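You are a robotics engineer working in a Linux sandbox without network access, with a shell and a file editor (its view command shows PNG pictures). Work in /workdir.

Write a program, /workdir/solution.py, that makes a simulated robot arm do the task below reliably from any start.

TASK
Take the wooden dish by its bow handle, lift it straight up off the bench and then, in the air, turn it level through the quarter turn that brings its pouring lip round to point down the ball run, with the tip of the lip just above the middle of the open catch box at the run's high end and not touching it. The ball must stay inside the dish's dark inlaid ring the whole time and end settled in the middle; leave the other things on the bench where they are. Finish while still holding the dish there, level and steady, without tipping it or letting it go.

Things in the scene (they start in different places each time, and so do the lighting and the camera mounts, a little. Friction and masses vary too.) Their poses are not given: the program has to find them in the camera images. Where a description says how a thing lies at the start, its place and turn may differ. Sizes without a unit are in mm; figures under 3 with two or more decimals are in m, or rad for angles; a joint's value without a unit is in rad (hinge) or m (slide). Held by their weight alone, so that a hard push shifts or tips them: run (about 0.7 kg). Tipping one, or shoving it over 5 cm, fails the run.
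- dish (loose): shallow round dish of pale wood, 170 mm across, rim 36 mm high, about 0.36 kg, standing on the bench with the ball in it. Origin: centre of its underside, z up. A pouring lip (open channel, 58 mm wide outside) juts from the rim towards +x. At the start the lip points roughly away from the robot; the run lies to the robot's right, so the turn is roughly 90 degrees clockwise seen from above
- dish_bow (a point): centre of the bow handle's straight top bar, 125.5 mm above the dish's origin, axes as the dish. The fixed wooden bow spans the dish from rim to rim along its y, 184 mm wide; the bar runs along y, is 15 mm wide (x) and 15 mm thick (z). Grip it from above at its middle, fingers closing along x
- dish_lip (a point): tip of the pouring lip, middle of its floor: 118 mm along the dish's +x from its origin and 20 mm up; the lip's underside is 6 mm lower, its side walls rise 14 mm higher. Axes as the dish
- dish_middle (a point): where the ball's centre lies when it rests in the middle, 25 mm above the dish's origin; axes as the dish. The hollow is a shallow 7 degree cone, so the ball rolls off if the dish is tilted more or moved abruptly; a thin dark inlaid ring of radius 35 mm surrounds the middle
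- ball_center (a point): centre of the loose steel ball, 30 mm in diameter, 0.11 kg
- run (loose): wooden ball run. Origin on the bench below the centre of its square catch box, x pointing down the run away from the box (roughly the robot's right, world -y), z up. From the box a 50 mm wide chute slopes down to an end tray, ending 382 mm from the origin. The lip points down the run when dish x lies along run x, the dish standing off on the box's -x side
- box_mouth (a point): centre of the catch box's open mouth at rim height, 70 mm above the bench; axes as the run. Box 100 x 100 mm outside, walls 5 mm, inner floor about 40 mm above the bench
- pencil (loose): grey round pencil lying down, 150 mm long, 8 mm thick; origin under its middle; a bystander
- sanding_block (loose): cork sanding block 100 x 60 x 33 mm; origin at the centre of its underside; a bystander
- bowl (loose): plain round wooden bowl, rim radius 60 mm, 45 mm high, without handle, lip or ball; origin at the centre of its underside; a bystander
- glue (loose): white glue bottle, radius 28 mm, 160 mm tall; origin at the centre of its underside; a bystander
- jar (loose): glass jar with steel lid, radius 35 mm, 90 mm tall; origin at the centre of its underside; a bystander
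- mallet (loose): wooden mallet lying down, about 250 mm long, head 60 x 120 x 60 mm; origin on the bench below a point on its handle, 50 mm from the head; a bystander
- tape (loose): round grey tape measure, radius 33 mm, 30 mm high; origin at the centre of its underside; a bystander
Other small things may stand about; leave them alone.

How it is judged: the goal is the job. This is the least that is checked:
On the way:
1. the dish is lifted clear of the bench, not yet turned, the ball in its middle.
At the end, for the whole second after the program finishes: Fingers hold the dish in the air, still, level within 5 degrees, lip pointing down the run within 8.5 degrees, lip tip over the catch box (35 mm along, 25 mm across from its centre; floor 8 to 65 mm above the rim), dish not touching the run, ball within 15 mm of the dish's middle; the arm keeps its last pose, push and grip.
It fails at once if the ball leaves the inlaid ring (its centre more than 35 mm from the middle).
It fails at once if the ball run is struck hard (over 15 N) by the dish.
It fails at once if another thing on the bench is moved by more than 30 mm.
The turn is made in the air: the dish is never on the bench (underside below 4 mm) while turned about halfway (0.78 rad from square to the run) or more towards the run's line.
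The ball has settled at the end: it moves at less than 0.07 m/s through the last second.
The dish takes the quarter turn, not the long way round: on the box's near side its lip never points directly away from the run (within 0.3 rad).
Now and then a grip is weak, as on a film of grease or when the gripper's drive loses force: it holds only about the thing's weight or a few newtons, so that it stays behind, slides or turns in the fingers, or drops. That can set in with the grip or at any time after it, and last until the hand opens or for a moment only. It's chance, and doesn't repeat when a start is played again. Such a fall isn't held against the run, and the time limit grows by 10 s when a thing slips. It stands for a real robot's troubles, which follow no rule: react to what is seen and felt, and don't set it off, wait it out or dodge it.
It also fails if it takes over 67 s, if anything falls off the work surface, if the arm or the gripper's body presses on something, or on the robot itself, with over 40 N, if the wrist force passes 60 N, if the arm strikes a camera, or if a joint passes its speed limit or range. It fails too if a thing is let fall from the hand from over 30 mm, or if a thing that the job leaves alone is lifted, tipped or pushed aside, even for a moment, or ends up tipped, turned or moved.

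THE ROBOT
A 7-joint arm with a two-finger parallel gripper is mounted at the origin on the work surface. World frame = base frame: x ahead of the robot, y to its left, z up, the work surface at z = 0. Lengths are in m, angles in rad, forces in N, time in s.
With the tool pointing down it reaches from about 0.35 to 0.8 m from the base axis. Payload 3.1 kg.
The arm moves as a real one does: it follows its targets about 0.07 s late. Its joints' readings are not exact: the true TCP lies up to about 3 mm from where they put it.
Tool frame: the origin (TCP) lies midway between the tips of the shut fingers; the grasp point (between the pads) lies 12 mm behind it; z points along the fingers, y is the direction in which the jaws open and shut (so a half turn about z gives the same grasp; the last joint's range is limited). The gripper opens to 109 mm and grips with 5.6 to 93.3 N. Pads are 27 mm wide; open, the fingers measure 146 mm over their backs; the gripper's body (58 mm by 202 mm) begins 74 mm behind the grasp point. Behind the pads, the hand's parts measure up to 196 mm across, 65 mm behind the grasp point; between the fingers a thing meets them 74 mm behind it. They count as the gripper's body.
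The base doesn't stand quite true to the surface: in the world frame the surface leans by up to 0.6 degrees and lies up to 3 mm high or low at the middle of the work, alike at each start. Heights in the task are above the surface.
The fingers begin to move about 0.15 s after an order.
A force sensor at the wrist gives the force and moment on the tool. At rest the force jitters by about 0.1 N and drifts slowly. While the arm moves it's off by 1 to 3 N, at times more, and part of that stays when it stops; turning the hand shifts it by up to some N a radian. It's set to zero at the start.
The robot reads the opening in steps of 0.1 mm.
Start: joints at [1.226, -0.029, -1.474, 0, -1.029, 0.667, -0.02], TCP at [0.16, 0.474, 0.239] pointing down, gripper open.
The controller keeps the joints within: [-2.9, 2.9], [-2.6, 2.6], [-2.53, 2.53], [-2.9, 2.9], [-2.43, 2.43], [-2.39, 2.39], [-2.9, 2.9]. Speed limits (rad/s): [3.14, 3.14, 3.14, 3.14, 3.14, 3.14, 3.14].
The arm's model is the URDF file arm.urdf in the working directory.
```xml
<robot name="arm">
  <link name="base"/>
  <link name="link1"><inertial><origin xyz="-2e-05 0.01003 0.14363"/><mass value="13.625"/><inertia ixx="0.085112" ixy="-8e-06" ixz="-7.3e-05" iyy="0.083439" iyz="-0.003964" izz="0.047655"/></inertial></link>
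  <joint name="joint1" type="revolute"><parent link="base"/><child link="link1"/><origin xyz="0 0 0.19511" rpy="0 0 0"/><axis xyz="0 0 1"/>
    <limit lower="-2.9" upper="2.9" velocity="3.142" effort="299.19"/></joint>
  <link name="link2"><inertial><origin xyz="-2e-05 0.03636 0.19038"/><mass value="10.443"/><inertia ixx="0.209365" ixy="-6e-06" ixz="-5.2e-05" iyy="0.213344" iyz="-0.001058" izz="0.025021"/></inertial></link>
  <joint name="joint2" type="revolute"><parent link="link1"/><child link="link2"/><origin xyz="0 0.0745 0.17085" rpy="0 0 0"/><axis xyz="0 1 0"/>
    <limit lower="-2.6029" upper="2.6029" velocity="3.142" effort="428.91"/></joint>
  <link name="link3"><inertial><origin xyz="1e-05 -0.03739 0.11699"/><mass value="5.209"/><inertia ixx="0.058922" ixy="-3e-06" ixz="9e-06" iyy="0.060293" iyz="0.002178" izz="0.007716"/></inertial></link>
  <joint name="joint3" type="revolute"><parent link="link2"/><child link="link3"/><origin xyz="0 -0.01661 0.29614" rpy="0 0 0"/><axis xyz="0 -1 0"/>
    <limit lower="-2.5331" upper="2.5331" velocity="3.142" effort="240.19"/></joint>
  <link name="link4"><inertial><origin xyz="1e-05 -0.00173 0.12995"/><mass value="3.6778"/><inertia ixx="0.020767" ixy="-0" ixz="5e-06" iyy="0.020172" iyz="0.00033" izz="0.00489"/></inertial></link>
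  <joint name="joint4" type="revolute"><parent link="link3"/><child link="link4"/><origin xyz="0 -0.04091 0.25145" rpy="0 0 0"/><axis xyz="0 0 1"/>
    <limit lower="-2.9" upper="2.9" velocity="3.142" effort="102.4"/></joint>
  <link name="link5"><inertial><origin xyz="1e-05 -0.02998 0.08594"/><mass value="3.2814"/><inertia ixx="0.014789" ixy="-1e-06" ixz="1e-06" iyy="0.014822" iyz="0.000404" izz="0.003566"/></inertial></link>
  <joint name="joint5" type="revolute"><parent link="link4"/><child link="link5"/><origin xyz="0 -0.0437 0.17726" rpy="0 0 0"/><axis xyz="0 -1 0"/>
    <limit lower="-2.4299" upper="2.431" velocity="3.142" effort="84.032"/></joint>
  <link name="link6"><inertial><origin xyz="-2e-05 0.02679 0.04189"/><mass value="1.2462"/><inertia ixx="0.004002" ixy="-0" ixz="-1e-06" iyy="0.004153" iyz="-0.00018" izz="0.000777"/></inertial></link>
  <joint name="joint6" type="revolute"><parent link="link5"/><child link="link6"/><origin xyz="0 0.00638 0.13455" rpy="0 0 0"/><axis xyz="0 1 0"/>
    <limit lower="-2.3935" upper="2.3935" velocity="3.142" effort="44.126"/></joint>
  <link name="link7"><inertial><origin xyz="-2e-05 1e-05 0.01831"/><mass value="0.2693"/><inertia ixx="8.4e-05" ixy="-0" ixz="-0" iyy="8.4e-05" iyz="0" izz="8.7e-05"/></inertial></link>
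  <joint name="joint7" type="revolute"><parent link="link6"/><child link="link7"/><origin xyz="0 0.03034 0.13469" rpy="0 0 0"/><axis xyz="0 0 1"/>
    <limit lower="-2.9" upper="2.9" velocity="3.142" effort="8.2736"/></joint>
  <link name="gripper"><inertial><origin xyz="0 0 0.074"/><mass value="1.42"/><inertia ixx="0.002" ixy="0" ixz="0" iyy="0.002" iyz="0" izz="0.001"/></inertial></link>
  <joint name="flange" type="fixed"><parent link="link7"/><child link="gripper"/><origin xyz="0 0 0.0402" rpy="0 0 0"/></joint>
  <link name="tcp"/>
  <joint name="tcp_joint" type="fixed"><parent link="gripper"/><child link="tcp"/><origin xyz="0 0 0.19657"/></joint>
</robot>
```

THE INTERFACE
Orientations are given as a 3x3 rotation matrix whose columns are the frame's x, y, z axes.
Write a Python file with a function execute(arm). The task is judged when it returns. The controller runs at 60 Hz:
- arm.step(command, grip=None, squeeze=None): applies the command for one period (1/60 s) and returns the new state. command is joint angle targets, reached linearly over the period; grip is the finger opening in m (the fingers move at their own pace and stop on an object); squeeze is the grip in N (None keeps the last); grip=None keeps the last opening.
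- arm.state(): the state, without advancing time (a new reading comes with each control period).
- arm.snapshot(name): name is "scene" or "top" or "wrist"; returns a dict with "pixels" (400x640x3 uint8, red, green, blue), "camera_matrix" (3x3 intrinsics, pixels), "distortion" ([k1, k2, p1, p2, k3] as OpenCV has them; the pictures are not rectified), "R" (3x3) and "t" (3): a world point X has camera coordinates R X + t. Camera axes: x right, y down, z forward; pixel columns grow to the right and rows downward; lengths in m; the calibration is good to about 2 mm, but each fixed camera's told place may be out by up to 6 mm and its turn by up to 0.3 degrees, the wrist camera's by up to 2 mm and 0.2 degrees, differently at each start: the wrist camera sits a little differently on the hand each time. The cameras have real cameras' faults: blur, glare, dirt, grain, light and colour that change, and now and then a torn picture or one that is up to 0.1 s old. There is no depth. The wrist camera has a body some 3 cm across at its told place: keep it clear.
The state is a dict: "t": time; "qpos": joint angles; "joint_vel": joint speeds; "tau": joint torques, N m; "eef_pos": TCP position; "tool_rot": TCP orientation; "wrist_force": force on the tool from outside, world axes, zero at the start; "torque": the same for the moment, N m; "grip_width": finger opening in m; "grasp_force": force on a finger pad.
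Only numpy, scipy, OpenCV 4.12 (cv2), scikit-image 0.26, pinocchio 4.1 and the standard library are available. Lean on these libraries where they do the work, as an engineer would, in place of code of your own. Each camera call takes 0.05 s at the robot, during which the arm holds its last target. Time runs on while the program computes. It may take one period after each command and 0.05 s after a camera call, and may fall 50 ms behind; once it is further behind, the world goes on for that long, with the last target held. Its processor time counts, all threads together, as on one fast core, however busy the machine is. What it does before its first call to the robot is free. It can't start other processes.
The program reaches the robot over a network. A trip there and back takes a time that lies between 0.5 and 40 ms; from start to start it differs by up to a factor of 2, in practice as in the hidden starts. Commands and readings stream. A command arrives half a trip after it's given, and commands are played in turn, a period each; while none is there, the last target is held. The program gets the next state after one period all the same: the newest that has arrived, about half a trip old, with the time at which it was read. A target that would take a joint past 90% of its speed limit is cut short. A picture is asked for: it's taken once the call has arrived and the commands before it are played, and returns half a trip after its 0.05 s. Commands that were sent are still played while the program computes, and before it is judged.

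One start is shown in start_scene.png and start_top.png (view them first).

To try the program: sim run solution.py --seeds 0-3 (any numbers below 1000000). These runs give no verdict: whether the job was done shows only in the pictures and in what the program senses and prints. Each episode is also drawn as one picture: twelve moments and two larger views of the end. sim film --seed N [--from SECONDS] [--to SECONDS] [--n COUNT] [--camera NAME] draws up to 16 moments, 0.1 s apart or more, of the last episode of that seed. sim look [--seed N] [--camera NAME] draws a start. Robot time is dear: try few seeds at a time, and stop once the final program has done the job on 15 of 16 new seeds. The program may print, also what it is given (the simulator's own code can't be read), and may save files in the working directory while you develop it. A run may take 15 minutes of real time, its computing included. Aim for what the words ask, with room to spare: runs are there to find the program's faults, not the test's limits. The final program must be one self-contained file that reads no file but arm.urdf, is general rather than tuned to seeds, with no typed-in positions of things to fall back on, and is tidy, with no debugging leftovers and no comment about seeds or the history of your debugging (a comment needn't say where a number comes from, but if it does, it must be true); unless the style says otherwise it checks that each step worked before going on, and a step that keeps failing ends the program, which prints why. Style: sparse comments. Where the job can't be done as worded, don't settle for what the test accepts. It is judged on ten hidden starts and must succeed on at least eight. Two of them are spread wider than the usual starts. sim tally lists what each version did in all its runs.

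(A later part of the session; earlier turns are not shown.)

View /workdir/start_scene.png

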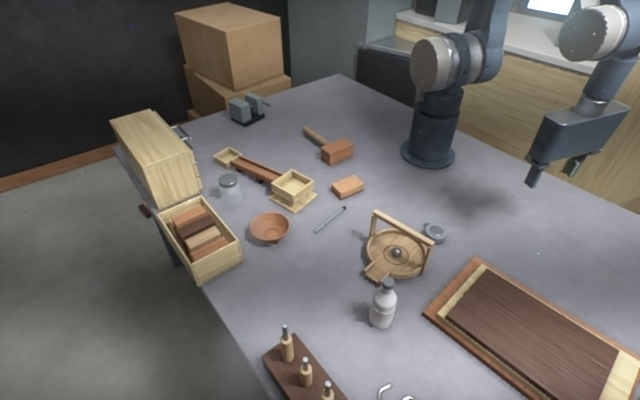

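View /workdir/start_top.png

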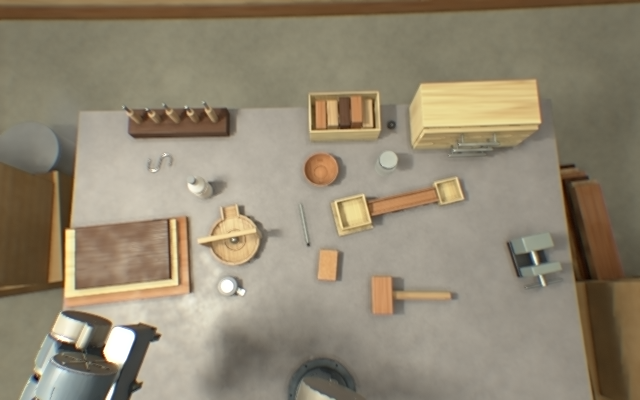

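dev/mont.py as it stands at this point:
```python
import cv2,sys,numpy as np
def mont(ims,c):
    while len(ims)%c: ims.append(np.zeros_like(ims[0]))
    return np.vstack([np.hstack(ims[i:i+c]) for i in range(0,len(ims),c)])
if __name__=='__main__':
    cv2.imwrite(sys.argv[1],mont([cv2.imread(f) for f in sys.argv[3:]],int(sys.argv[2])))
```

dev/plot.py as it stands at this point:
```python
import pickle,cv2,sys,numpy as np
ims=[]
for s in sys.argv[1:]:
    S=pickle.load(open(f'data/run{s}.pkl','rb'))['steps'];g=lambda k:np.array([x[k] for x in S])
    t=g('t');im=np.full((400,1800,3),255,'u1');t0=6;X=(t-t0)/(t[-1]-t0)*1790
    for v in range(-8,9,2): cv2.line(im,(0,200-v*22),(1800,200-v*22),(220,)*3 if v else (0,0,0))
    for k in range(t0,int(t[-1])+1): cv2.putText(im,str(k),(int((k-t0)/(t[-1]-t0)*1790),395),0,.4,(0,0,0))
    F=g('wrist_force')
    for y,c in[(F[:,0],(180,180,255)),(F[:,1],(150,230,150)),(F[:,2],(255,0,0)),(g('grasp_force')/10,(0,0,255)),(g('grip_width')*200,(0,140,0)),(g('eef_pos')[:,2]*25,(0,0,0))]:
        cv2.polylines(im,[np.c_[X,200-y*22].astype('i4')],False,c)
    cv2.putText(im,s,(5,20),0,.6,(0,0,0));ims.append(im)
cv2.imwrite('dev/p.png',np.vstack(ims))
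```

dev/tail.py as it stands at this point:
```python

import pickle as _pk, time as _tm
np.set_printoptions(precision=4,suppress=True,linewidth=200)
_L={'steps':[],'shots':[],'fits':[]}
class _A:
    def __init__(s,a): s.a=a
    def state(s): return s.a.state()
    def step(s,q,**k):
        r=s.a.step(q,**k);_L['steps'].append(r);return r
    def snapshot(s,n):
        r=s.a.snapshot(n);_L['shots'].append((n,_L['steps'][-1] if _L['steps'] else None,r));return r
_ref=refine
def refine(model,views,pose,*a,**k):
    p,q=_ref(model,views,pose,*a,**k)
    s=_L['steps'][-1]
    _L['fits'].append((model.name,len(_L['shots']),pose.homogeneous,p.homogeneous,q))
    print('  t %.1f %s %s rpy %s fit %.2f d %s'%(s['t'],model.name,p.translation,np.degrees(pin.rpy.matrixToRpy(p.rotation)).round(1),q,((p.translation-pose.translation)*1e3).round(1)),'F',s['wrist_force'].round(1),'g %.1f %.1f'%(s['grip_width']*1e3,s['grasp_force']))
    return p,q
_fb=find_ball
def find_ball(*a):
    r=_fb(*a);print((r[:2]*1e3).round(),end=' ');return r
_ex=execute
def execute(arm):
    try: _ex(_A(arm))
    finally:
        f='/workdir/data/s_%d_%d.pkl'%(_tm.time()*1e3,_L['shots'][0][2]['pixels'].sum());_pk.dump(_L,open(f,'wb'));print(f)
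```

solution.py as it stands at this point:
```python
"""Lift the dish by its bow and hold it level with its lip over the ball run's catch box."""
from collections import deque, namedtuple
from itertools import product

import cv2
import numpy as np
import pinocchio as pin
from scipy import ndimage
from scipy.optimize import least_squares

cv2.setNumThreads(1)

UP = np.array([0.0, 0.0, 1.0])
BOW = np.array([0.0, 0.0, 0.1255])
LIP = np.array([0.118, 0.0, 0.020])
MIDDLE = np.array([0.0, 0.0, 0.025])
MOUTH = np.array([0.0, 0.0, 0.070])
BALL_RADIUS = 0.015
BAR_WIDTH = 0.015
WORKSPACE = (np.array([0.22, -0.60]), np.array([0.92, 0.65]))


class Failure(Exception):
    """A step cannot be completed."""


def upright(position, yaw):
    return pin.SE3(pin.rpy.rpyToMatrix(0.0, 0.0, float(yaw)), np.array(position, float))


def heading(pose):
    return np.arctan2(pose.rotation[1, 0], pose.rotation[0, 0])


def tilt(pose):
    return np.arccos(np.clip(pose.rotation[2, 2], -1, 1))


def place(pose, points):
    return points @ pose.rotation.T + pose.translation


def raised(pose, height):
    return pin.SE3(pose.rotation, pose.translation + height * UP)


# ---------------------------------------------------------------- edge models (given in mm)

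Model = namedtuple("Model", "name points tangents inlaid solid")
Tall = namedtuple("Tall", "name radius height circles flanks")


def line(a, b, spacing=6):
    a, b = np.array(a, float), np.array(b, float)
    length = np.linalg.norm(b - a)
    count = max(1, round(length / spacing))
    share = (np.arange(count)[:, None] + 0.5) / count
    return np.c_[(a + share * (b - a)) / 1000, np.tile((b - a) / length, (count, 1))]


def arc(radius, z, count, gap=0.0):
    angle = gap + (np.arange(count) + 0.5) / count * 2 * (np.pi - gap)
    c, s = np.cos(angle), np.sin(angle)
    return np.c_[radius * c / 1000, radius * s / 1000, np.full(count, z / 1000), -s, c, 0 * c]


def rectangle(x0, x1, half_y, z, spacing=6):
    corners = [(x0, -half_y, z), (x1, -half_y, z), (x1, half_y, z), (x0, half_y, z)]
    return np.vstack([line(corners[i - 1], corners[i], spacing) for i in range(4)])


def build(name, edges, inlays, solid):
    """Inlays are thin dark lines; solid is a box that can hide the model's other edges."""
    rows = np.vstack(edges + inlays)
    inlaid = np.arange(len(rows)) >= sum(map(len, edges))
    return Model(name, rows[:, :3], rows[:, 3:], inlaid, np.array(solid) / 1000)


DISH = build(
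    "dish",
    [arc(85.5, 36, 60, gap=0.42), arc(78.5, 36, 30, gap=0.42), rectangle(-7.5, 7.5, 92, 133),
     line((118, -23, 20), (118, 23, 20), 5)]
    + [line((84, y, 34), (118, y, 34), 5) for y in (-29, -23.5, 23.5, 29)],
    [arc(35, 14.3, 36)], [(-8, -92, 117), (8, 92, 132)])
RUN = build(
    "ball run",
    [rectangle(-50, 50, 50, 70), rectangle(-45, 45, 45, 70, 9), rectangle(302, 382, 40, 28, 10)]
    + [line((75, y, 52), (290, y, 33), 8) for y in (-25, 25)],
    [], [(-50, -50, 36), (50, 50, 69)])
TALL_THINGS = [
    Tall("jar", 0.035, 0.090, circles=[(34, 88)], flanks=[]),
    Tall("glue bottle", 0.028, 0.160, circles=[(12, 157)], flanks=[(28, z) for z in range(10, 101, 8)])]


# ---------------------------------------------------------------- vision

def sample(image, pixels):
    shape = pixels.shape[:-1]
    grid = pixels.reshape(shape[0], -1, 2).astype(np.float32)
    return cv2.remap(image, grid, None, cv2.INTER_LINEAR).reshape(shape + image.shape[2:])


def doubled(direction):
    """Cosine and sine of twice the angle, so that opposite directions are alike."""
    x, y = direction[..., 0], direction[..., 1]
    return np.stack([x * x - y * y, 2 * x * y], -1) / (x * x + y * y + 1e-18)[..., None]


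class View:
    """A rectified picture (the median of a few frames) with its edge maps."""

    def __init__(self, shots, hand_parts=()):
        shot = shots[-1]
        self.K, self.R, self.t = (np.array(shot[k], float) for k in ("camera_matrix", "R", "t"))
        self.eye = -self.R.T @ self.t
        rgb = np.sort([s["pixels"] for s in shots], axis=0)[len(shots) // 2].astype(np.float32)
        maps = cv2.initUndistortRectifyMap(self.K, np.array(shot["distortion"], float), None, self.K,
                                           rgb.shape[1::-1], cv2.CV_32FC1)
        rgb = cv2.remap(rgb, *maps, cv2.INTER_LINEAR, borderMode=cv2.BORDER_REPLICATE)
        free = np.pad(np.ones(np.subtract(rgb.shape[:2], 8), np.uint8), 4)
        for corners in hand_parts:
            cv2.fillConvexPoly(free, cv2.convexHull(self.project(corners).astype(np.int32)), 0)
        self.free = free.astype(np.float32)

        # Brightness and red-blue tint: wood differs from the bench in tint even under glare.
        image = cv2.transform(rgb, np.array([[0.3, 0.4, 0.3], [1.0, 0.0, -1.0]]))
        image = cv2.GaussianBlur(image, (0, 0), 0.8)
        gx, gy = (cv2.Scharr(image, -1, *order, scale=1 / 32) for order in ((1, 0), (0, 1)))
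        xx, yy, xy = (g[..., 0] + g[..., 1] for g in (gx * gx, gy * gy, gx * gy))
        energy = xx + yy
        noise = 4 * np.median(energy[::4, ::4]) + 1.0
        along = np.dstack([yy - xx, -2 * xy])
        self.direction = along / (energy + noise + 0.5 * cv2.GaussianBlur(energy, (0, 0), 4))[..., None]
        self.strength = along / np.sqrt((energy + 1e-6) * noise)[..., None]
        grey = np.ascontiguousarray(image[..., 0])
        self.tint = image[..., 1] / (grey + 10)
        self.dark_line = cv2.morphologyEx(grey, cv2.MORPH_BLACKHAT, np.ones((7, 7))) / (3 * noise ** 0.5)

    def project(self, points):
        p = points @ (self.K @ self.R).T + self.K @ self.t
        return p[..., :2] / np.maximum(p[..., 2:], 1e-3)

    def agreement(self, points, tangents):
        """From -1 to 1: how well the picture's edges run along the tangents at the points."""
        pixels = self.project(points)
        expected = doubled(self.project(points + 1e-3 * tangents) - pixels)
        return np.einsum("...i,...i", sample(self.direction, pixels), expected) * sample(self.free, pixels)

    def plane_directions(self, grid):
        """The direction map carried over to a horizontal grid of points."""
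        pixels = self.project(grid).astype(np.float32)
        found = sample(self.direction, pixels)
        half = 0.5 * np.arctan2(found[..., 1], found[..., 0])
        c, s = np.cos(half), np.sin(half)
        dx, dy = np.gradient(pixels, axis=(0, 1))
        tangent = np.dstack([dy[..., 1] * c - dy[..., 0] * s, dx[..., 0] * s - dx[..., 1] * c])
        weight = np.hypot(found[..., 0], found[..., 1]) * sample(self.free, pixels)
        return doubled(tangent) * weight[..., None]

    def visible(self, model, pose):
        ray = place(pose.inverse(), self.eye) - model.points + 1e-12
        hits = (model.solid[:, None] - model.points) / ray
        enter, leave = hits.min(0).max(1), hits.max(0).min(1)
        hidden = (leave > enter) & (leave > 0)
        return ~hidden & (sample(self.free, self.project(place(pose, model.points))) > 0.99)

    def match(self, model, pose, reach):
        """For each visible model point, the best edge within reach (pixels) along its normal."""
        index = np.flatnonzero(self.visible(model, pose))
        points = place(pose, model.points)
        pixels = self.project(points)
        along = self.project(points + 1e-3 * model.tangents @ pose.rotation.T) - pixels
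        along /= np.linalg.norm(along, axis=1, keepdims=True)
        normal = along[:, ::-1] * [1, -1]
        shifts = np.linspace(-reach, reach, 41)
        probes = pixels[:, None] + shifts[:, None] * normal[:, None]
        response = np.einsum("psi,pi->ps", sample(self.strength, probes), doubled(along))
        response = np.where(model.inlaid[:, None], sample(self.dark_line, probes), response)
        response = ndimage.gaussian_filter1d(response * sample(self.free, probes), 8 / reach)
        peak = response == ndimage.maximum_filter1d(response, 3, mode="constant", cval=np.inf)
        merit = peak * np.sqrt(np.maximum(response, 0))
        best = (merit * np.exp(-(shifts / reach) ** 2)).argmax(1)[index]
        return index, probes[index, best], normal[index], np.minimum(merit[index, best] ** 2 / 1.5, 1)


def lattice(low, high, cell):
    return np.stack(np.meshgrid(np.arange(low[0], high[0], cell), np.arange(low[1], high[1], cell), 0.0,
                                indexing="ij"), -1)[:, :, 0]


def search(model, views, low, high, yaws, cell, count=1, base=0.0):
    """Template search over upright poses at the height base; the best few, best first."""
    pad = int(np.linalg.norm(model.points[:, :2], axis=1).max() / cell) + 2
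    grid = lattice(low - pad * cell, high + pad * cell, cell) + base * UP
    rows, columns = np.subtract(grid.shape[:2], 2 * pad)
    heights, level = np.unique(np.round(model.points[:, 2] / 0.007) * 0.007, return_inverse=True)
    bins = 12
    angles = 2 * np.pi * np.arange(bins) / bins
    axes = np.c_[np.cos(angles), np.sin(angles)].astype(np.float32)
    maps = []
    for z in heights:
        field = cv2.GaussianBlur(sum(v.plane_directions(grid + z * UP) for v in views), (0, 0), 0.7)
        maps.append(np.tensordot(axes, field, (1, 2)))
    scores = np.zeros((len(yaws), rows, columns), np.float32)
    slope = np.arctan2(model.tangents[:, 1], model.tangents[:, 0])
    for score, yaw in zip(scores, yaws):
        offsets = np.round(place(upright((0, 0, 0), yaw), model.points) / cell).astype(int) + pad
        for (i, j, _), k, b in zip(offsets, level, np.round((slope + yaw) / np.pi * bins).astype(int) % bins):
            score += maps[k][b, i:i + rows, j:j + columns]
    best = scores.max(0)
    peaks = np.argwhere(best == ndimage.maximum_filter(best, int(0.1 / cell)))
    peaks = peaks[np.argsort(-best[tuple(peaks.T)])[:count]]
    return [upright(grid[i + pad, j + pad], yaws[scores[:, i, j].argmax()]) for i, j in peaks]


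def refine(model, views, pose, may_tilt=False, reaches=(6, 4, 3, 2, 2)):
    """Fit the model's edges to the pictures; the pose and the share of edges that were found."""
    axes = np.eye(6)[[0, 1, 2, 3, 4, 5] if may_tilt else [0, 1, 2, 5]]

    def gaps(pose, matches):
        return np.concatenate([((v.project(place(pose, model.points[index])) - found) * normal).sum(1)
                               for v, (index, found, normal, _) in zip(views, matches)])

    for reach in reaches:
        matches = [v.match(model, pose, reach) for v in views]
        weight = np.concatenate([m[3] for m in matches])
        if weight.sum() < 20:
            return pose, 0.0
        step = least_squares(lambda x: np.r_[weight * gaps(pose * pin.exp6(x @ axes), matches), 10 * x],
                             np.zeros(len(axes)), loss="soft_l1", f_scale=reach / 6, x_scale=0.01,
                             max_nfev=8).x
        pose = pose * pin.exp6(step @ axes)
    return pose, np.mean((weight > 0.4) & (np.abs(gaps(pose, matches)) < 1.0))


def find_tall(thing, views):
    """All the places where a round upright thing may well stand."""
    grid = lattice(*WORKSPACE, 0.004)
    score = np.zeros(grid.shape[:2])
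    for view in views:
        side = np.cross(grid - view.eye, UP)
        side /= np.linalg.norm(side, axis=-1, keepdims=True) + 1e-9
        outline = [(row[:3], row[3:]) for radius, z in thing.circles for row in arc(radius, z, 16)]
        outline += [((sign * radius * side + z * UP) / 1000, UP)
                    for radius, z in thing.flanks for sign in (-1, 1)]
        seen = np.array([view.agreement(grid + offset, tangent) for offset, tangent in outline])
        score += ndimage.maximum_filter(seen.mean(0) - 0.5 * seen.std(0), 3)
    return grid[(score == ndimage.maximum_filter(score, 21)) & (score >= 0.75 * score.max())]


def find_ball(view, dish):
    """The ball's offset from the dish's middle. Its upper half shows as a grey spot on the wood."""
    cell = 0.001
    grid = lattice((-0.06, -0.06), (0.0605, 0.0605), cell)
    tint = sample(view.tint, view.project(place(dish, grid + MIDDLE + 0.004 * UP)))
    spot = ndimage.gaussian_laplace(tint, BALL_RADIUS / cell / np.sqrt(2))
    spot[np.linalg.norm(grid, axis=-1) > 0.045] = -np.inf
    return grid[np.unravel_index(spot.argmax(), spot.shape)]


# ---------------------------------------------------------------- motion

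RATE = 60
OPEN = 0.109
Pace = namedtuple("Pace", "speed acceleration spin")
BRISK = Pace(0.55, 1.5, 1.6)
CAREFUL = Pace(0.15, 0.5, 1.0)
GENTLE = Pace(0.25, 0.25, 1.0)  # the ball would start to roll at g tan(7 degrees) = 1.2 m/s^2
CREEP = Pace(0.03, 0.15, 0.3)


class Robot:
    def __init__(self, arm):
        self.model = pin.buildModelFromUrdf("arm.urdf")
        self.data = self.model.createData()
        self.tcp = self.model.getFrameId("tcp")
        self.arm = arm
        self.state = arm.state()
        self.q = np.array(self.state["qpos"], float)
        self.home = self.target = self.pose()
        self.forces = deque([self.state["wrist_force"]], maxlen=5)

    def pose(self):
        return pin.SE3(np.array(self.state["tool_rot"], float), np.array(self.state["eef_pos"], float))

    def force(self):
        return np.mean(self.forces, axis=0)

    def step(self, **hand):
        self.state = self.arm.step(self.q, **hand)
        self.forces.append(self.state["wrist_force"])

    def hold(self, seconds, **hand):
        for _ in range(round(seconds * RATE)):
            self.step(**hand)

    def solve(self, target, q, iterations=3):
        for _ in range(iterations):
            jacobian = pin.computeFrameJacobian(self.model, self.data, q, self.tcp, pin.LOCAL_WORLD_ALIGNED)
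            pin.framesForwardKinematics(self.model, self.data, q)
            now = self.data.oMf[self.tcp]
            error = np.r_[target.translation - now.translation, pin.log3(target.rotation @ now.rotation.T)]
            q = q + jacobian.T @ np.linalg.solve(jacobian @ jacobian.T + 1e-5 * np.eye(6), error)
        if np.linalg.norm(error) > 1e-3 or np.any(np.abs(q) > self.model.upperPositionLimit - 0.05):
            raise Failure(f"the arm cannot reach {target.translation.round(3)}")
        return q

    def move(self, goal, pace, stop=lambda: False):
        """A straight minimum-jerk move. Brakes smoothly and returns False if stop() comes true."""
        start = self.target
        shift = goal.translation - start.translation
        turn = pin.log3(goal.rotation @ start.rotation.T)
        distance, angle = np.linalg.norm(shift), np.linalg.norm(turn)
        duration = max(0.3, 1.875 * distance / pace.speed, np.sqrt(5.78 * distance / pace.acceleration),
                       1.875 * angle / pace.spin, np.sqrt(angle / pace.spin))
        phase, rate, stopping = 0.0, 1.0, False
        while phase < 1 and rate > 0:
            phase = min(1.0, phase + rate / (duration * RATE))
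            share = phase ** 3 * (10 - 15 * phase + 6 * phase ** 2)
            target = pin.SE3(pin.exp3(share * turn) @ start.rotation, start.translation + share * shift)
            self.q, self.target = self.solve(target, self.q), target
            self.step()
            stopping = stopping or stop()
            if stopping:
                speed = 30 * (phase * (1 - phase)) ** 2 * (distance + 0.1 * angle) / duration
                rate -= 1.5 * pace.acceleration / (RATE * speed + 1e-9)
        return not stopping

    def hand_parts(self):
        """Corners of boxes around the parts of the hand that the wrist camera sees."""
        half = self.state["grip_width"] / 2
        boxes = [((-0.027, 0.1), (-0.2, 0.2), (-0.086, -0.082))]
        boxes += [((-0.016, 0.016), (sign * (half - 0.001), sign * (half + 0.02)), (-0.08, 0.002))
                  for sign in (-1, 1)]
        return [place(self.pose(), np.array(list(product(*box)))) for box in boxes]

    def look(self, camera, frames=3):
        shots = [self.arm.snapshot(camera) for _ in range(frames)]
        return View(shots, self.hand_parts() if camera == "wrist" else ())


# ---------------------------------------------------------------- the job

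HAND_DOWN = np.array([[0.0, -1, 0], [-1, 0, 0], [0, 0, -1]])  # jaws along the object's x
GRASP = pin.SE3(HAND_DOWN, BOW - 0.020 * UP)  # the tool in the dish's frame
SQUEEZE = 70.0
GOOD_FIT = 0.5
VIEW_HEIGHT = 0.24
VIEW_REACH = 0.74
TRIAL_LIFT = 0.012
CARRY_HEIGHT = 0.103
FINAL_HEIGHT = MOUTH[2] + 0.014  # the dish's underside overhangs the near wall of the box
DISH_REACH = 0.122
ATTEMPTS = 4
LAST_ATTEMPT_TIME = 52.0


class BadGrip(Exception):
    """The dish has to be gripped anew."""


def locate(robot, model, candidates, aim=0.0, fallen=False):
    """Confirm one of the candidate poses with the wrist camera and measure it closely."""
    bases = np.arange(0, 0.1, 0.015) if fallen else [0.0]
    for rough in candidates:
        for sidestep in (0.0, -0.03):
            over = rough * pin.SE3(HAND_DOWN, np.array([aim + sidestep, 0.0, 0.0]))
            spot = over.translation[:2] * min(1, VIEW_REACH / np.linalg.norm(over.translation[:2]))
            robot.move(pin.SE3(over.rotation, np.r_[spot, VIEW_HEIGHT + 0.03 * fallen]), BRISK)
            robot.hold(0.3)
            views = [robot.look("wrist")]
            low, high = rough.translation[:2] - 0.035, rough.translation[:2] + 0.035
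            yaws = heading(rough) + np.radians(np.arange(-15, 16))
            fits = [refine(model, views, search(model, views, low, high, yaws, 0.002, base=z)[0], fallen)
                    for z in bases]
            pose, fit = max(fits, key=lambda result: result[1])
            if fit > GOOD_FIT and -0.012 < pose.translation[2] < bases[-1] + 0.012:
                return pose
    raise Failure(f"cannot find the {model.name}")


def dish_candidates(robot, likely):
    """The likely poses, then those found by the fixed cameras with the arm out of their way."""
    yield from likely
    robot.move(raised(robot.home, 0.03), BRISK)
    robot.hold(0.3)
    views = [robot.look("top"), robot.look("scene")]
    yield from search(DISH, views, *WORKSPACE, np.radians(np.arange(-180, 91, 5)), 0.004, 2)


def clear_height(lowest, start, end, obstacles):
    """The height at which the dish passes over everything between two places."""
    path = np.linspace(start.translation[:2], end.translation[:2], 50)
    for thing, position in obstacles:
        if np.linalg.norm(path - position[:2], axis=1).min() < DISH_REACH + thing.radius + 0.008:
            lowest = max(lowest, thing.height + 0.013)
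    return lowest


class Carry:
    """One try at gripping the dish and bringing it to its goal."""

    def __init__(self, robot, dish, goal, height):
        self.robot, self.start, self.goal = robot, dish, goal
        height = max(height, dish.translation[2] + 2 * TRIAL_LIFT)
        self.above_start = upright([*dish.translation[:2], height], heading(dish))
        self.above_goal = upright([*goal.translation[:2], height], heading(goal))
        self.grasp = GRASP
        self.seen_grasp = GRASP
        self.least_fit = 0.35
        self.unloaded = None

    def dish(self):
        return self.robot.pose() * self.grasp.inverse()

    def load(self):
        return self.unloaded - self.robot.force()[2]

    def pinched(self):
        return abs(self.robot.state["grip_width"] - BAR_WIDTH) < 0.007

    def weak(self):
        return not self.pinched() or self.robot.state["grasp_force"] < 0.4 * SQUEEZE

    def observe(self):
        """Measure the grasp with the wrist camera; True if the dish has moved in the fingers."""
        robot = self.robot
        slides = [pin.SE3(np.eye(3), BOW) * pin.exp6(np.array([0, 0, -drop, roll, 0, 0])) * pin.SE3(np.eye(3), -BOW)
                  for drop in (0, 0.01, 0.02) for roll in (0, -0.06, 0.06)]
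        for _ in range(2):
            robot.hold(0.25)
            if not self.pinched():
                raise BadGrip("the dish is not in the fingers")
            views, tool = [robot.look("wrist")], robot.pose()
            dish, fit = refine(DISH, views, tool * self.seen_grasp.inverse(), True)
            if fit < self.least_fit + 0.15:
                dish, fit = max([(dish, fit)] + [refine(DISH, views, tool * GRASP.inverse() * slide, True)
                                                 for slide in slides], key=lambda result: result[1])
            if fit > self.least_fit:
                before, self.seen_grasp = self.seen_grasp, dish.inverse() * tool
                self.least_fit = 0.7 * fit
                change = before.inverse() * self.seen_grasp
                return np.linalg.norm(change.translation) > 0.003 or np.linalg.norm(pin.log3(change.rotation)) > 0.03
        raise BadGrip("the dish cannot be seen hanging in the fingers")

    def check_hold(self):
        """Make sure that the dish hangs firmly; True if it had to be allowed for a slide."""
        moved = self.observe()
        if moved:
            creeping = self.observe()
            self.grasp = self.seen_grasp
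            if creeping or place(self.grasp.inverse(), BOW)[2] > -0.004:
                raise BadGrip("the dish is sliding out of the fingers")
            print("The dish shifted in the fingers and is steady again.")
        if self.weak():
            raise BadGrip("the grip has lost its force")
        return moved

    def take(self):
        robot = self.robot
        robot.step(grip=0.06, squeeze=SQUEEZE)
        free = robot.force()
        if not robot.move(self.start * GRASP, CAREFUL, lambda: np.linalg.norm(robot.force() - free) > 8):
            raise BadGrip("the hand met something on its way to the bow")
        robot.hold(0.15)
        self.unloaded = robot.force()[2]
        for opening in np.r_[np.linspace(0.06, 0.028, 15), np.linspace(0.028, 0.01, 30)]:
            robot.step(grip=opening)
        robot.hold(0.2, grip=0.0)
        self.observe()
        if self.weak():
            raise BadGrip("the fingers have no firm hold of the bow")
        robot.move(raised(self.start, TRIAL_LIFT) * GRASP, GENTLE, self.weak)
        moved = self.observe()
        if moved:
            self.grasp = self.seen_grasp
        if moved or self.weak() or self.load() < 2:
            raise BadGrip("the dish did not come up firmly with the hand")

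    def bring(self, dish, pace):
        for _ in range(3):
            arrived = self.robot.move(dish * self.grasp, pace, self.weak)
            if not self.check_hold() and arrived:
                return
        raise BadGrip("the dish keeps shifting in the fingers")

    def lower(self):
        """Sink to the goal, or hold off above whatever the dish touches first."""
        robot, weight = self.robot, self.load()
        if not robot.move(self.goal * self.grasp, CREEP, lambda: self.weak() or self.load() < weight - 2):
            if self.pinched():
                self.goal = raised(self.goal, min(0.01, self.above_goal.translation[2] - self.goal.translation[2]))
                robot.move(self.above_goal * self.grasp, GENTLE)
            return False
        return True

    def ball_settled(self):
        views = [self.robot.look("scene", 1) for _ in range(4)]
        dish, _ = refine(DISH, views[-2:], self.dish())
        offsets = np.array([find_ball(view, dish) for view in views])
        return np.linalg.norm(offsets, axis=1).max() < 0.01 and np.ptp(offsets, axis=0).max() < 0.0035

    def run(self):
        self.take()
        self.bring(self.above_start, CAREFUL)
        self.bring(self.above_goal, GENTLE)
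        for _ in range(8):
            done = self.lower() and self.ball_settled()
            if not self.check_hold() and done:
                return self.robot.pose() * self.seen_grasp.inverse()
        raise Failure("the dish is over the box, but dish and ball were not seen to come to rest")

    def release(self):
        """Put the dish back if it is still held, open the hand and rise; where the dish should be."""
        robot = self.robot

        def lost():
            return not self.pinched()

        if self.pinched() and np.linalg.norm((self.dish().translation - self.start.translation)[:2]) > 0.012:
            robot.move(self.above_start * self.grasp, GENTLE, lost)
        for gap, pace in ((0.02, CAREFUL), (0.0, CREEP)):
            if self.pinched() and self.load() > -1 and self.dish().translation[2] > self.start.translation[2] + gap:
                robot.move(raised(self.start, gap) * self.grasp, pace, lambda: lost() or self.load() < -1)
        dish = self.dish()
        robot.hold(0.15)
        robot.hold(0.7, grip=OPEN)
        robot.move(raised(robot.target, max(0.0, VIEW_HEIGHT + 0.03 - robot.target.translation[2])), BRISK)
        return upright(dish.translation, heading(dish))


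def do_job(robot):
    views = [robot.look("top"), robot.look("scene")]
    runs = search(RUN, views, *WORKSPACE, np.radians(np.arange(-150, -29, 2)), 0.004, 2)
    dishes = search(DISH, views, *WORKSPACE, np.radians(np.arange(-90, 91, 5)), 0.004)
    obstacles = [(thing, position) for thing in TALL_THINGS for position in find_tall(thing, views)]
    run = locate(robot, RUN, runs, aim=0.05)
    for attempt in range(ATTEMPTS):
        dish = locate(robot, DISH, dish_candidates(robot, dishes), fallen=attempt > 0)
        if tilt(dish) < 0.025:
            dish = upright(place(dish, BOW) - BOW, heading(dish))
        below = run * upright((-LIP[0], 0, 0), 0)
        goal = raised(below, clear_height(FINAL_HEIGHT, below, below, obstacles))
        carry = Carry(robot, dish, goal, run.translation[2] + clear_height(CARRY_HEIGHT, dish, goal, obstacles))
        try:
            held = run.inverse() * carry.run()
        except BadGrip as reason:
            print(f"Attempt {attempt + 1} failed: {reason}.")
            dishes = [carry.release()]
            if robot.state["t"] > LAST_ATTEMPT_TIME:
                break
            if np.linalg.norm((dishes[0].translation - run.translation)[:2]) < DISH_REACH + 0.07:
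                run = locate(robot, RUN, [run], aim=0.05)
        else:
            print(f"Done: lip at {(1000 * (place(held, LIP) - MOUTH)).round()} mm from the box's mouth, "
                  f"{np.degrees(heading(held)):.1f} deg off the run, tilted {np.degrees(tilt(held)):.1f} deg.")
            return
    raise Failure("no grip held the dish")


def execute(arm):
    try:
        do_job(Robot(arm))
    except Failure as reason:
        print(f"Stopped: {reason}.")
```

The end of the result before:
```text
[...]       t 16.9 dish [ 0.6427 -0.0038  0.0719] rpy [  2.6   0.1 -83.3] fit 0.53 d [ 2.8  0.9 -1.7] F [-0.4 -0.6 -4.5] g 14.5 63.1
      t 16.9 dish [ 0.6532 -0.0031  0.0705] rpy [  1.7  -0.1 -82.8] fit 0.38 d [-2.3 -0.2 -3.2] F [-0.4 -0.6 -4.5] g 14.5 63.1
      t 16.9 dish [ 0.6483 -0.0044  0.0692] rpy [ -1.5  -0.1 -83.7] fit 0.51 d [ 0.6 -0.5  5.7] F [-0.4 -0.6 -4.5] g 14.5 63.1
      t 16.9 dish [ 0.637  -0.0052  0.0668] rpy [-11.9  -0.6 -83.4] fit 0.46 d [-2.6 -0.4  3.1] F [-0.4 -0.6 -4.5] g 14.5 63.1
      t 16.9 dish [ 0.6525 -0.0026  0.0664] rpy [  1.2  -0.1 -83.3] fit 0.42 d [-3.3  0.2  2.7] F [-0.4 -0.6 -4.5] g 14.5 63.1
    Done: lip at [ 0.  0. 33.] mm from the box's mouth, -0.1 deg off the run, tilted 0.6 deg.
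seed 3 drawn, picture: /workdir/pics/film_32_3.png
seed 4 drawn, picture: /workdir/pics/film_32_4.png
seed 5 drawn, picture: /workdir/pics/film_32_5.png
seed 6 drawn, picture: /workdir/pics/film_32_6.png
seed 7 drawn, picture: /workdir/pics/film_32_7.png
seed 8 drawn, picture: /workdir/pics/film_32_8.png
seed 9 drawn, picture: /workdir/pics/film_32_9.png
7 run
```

```bash
cd /workdir; cat > dev/tb.py <<'E'
import sys,pickle,glob;sys.path[:0]=['.','dev']
from solution import *
from mont import mont
np.set_printoptions(precision=2,suppress=True,linewidth=200)
def fb(view,dish):
    shifts=lattice((-.015,-.015),(.0155,.0155),.001).reshape(-1,3)@view.R
    seen=view.visible(DISH,dish)
    pts=place(dish,DISH.points)+shifts[:,None]
    e=view.agreement(pts[:,seen&~DISH.inlaid],(DISH.tangents@dish.rotation.T)[seen&~DISH.inlaid]).mean(1)
    r=sample(view.dark_line,view.project(pts[:,seen&DISH.inlaid]));r=np.sqrt(np.maximum(r,0)).mean(1)
    sh=shifts[np.argmax(e/e.max()+r/r.max())]
    grid=lattice((-.035,-.035),(.0355,.0355),.001).reshape(-1,3);grid=grid[np.linalg.norm(grid,axis=1)<.035]
    C=place(dish,grid+MIDDLE)+sh
    o=arc(15,0,24)
    a=view.agreement(C[:,None]+o[:,:3]@view.R,o[:,3:]@view.R);a=a.mean(1)
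    ring=lambda r:sample(view.tint,view.project(C[:,None]+arc(r,0,24)[:,:3]@view.R))
    t=np.median(ring(20),1)-(ring(10).mean(1)+ring(5).mean(1))/2
    k=np.argmax(a/a.max()+t/t.max())
    print(sh*1e3,grid[a.argmax()][:2]*1e3,a.max().round(2),grid[t.argmax()][:2]*1e3,t.max().round(2),grid[k][:2]*1e3)
    return sh,C[k]
ims=[]
for f in sorted(glob.glob('data/run*')):
    L=pickle.load(open(f,'rb'));c=[x for x in L['shots'] if x[0]=='scene'][-1][2]
    dish=pin.SE3(max([x for x in L['fits'] if x[1]==max(y[1] for y in L['fits'] if L['shots'][y[1]-1][0]=='wrist')],key=lambda x:x[4])[3])
    v=View([c]);print(f,end=' ');sh,C=fb(v,dish)
    im=cv2.undistort(c['pixels'][...,::-1].copy(),v.K,c['distortion']);p=v.project(place(dish,MIDDLE)).astype(int)-40
    im=cv2.resize(im[p[1]:p[1]+80,p[0]:p[0]+80],None,fx=5,fy=5,interpolation=2)
    for u in v.project(np.vstack([place(dish,DISH.points)+sh,C+arc(15,0,24)[:,:3]@v.R])): cv2.circle(im,tuple(((u-p)*5+2.5).astype(int)),1,(255,0,0),-1)
    ims.append(im)
cv2.imwrite('dev/m.png',mont(ims,5))
E
python3 dev/tb.py
```

View /workdir/dev/m.png

```text
data/run0.pkl [ 0.66 -2.33  1.47] [1. 0.] 0.39 [ 3. -4.] 0.2 [ 1. -2.]
data/run1.pkl [ 4.89  1.22 -4.42] [1. 0.] 0.57 [ 5. -9.] 0.16 [ 2. -1.]
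data/run2.pkl [-4.33  5.9  -2.09] [2. 1.] 0.64 [ 4. -3.] 0.16 [ 3. -1.]
data/run3.pkl [ 0.41  2.14 -2.3 ] [ 2. -2.] 0.7 [ 7. -6.] 0.15 [ 3. -2.]
data/run4.pkl [-6.14  0.36  4.81] [ 3. -1.] 0.38 [ 9. -8.] 0.16 [ 5. -3.]
data/run5.pkl [ 3.66  7.76 -9.97] [21. -7.] 0.54 [ 26. -14.] 0.17 [ 25. -12.]
data/run6.pkl [ 3.12 -0.9  -1.57] [ 7. -5.] 0.35 [ 8. -7.] 0.13 [ 7. -5.]
data/run7.pkl [-5.45  2.86  1.45] [-5.  0.] 0.51 [ 4. -1.] 0.23 [ 2. -1.]
data/run8.pkl [ 4.26 -2.68 -0.81] [-3.  2.] 0.42 [ 12. -17.] 0.08 [ 16. -18.]
data/run9.pkl [-4.57  5.51 -1.36] [0. 4.] 0.5 [ 1. -5.] 0.24 [ 2. -3.]
```

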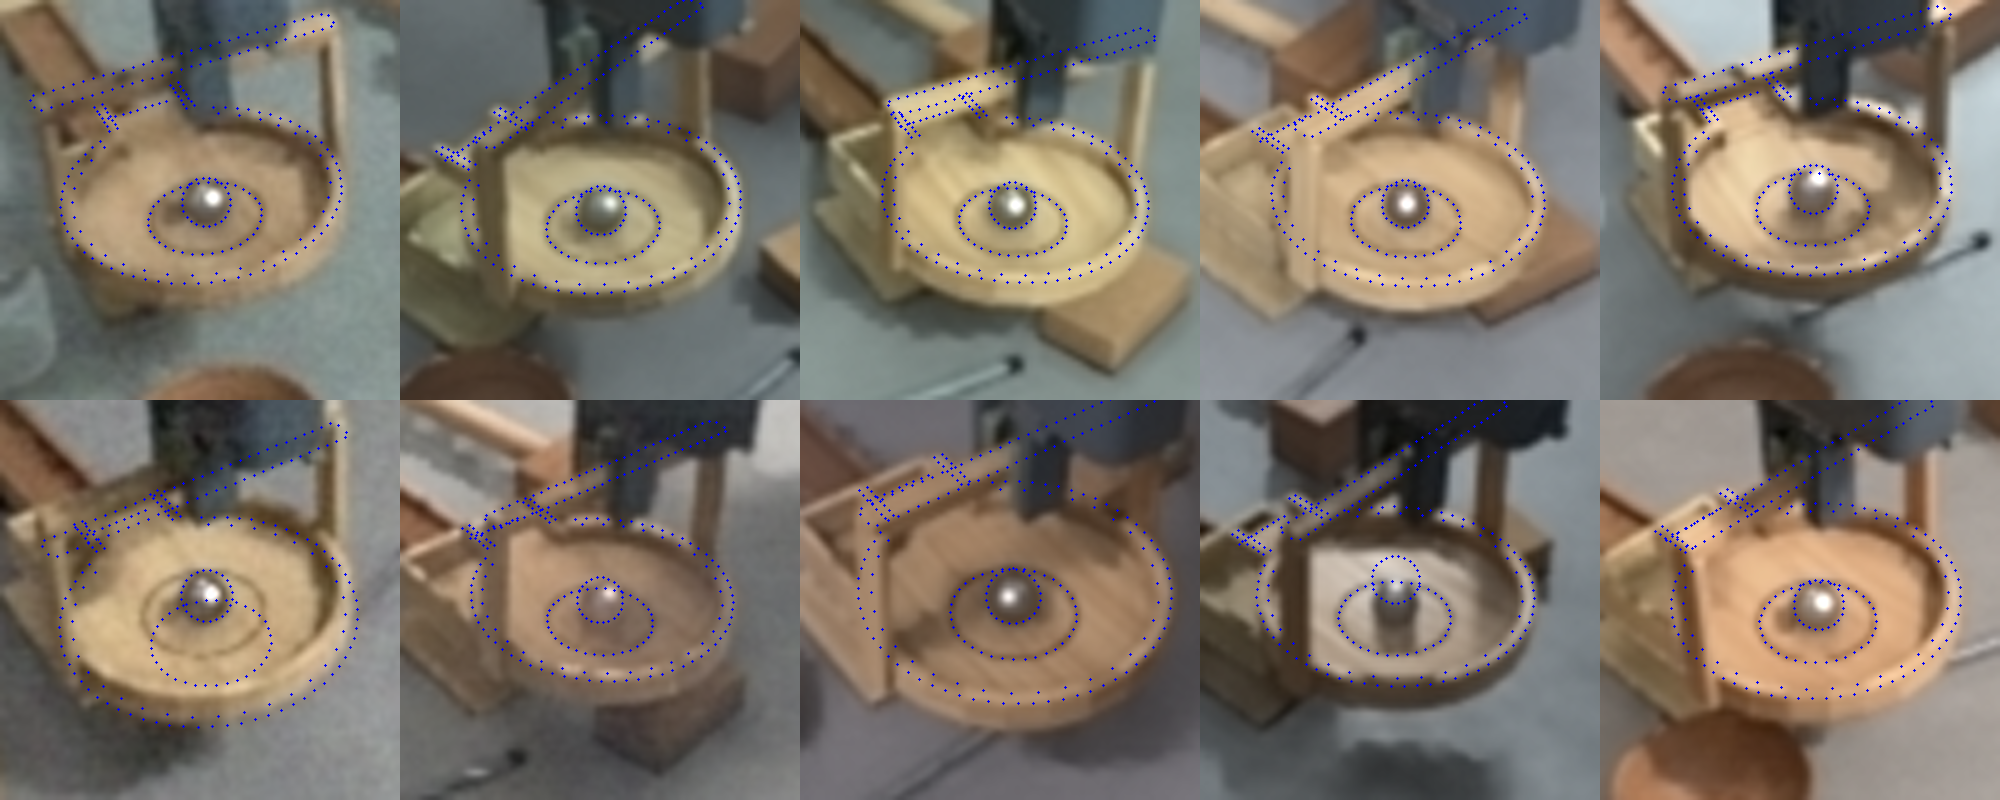

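```bash
cd /workdir; python3 - <<'E'
s=open('solution.py').read()
a=s.index('def find_ball');b=s.index('# ---------------------------------------------------------------- motion')
s=s[:a]+'''def find_ball(views, dish):
    """The ball's offset from the middle of the inlaid ring in each of a fixed camera's pictures."""
    across = views[0].R
    shifts = lattice((-0.014, -0.014), (0.0145, 0.0145), 0.001).reshape(-1, 1, 3) @ across

    def brightness(radius):
        ring = place(dish, arc(radius, 14.3, 48)[:, :3]) + shifts
        return np.mean([sample(view.grey, view.project(ring)) for view in views], axis=0)

    darkness = np.minimum(brightness(29), brightness(41)) - brightness(35)
    shift = shifts[np.tanh(darkness / 5).mean(1).argmax()]
    offsets = lattice((-0.035, -0.035), (0.0355, 0.0355), 0.001).reshape(-1, 3)
    offsets = offsets[np.linalg.norm(offsets, axis=1) < 0.035]
    circle = arc(1000 * BALL_RADIUS, 0, 24)
    outlines = place(dish, offsets + MIDDLE)[:, None] + shift + circle[:, :3] @ across
    return offsets[[view.agreement(outlines, circle[:, 3:] @ across).mean(1).argmax() for view in views]]


'''+s[b:]
s=s.replace('''        grey = np.ascontiguousarray(image[..., 0])
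        self.tint = image[..., 1] / (grey + 10)
''','''        self.grey = np.ascontiguousarray(image[..., 0])
''').replace('morphologyEx(grey,','morphologyEx(self.grey,')
s=s.replace('''        views = [self.robot.look("scene", 1) for _ in range(4)]
        dish, _ = refine(DISH, views[-2:], self.dish())
        offsets = np.array([find_ball(view, dish) for view in views])
        return np.linalg.norm(offsets, axis=1).max() < 0.01 and np.ptp(offsets, axis=0).max() < 0.0035
''','''        offsets = find_ball([self.robot.look("scene", 1) for _ in range(4)], self.dish())
        return np.linalg.norm(offsets, axis=1).max() < 0.012 and np.ptp(offsets, axis=0).max() < 0.0035
''')
a=s.index('def clear_height');b=s.index('class Carry')
s=s[:a]+'''def clear_height(lowest, start, end, obstacles):
    """The height at which the dish passes over everything between two poses."""
    turn = heading(start.inverse() * end)
    swept = np.vstack([place(upright(start.translation + share * (end.translation - start.translation),
                                     heading(start) + share * turn), DISH.points)
                       for share in np.linspace(0, 1, 40)])
    for thing, position in obstacles:
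        if np.linalg.norm((swept - position)[:, :2], axis=1).min() < thing.radius + 0.02:
            lowest = max(lowest, thing.height + 0.011)
    return lowest


'''+s[b:]
s=s.replace('''        self.bring(self.above_goal, GENTLE)
''','''        self.bring(self.above_goal, GENTLE)
        if self.above_goal.translation[2] > self.goal.translation[2] + 0.03:
            self.above_goal = raised(self.goal, CARRY_HEIGHT - FINAL_HEIGHT)
            self.bring(self.above_goal, CAREFUL)
''')
s=s.replace('''> 0.012:
            robot.move(self.above_start * self.grasp, GENTLE, lost)
''','''> 0.012:
            rise = self.above_start.translation[2] - self.dish().translation[2]
            if rise < 0.003 or robot.move(raised(robot.target, rise), GENTLE, lost):
                robot.move(self.above_start * self.grasp, GENTLE, lost)
''')
open('solution.py','w').write(s)
t=open('dev/tail.py').read()
t=t.replace("print((r[:2]*1e3).round(),end=' ')","print('  ball',(r[:,:2]*1e3).round().tolist())")
t=t.replace("    print('  t %.1f","    if q>.6: print('  t %.1f")
open('dev/tail.py','w').write(t)
E
cat > dev/tb.py <<'E'
import sys,pickle,glob;sys.path[:0]=['.','dev']
from solution import *
for f in sorted(glob.glob('data/run*')):
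    L=pickle.load(open(f,'rb'));c=[x[2] for x in L['shots'] if x[0]=='scene'][3:][-8:]
    dish=pin.SE3(L['steps'][-1]['tool_rot'],L['steps'][-1]['eef_pos'])*GRASP.inverse()
    print(f,(find_ball([View([x]) for x in c],dish)[:,:2]*1e3).round().astype(int).tolist())
E
python3 dev/tb.py; python3 dev/plot.py 3 4 9
```

View /workdir/dev/p.png

```text
data/run0.pkl [[0, 1], [-2, -2], [0, 1]]
data/run1.pkl [[0, 1], [-1, 1], [-1, 1]]
data/run2.pkl [[-2, 2], [0, 1], [0, 1]]
data/run3.pkl [[0, -1], [0, 0], [0, 0], [0, 0]]
data/run4.pkl [[0, 0], [0, 0], [0, 0], [0, 0], [0, 0], [0, 0], [0, 0], [0, 0]]
data/run5.pkl [[0, 0], [0, 0], [0, 0], [1, -1]]
data/run6.pkl [[5, -3], [4, -2], [5, -3], [4, -2], [5, -3], [4, -2], [4, -2], [4, -2]]
data/run7.pkl [[-4, 0], [-4, 0], [-4, 0], [-4, 0]]
data/run8.pkl [[-2, 4], [-2, 4], [-3, 3], [-3, 3], [-2, 4], [-2, 4], [-2, 4], [-2, 4]]
data/run9.pkl [[-2, 3], [-1, 3], [-2, 3], [-2, 3]]
```

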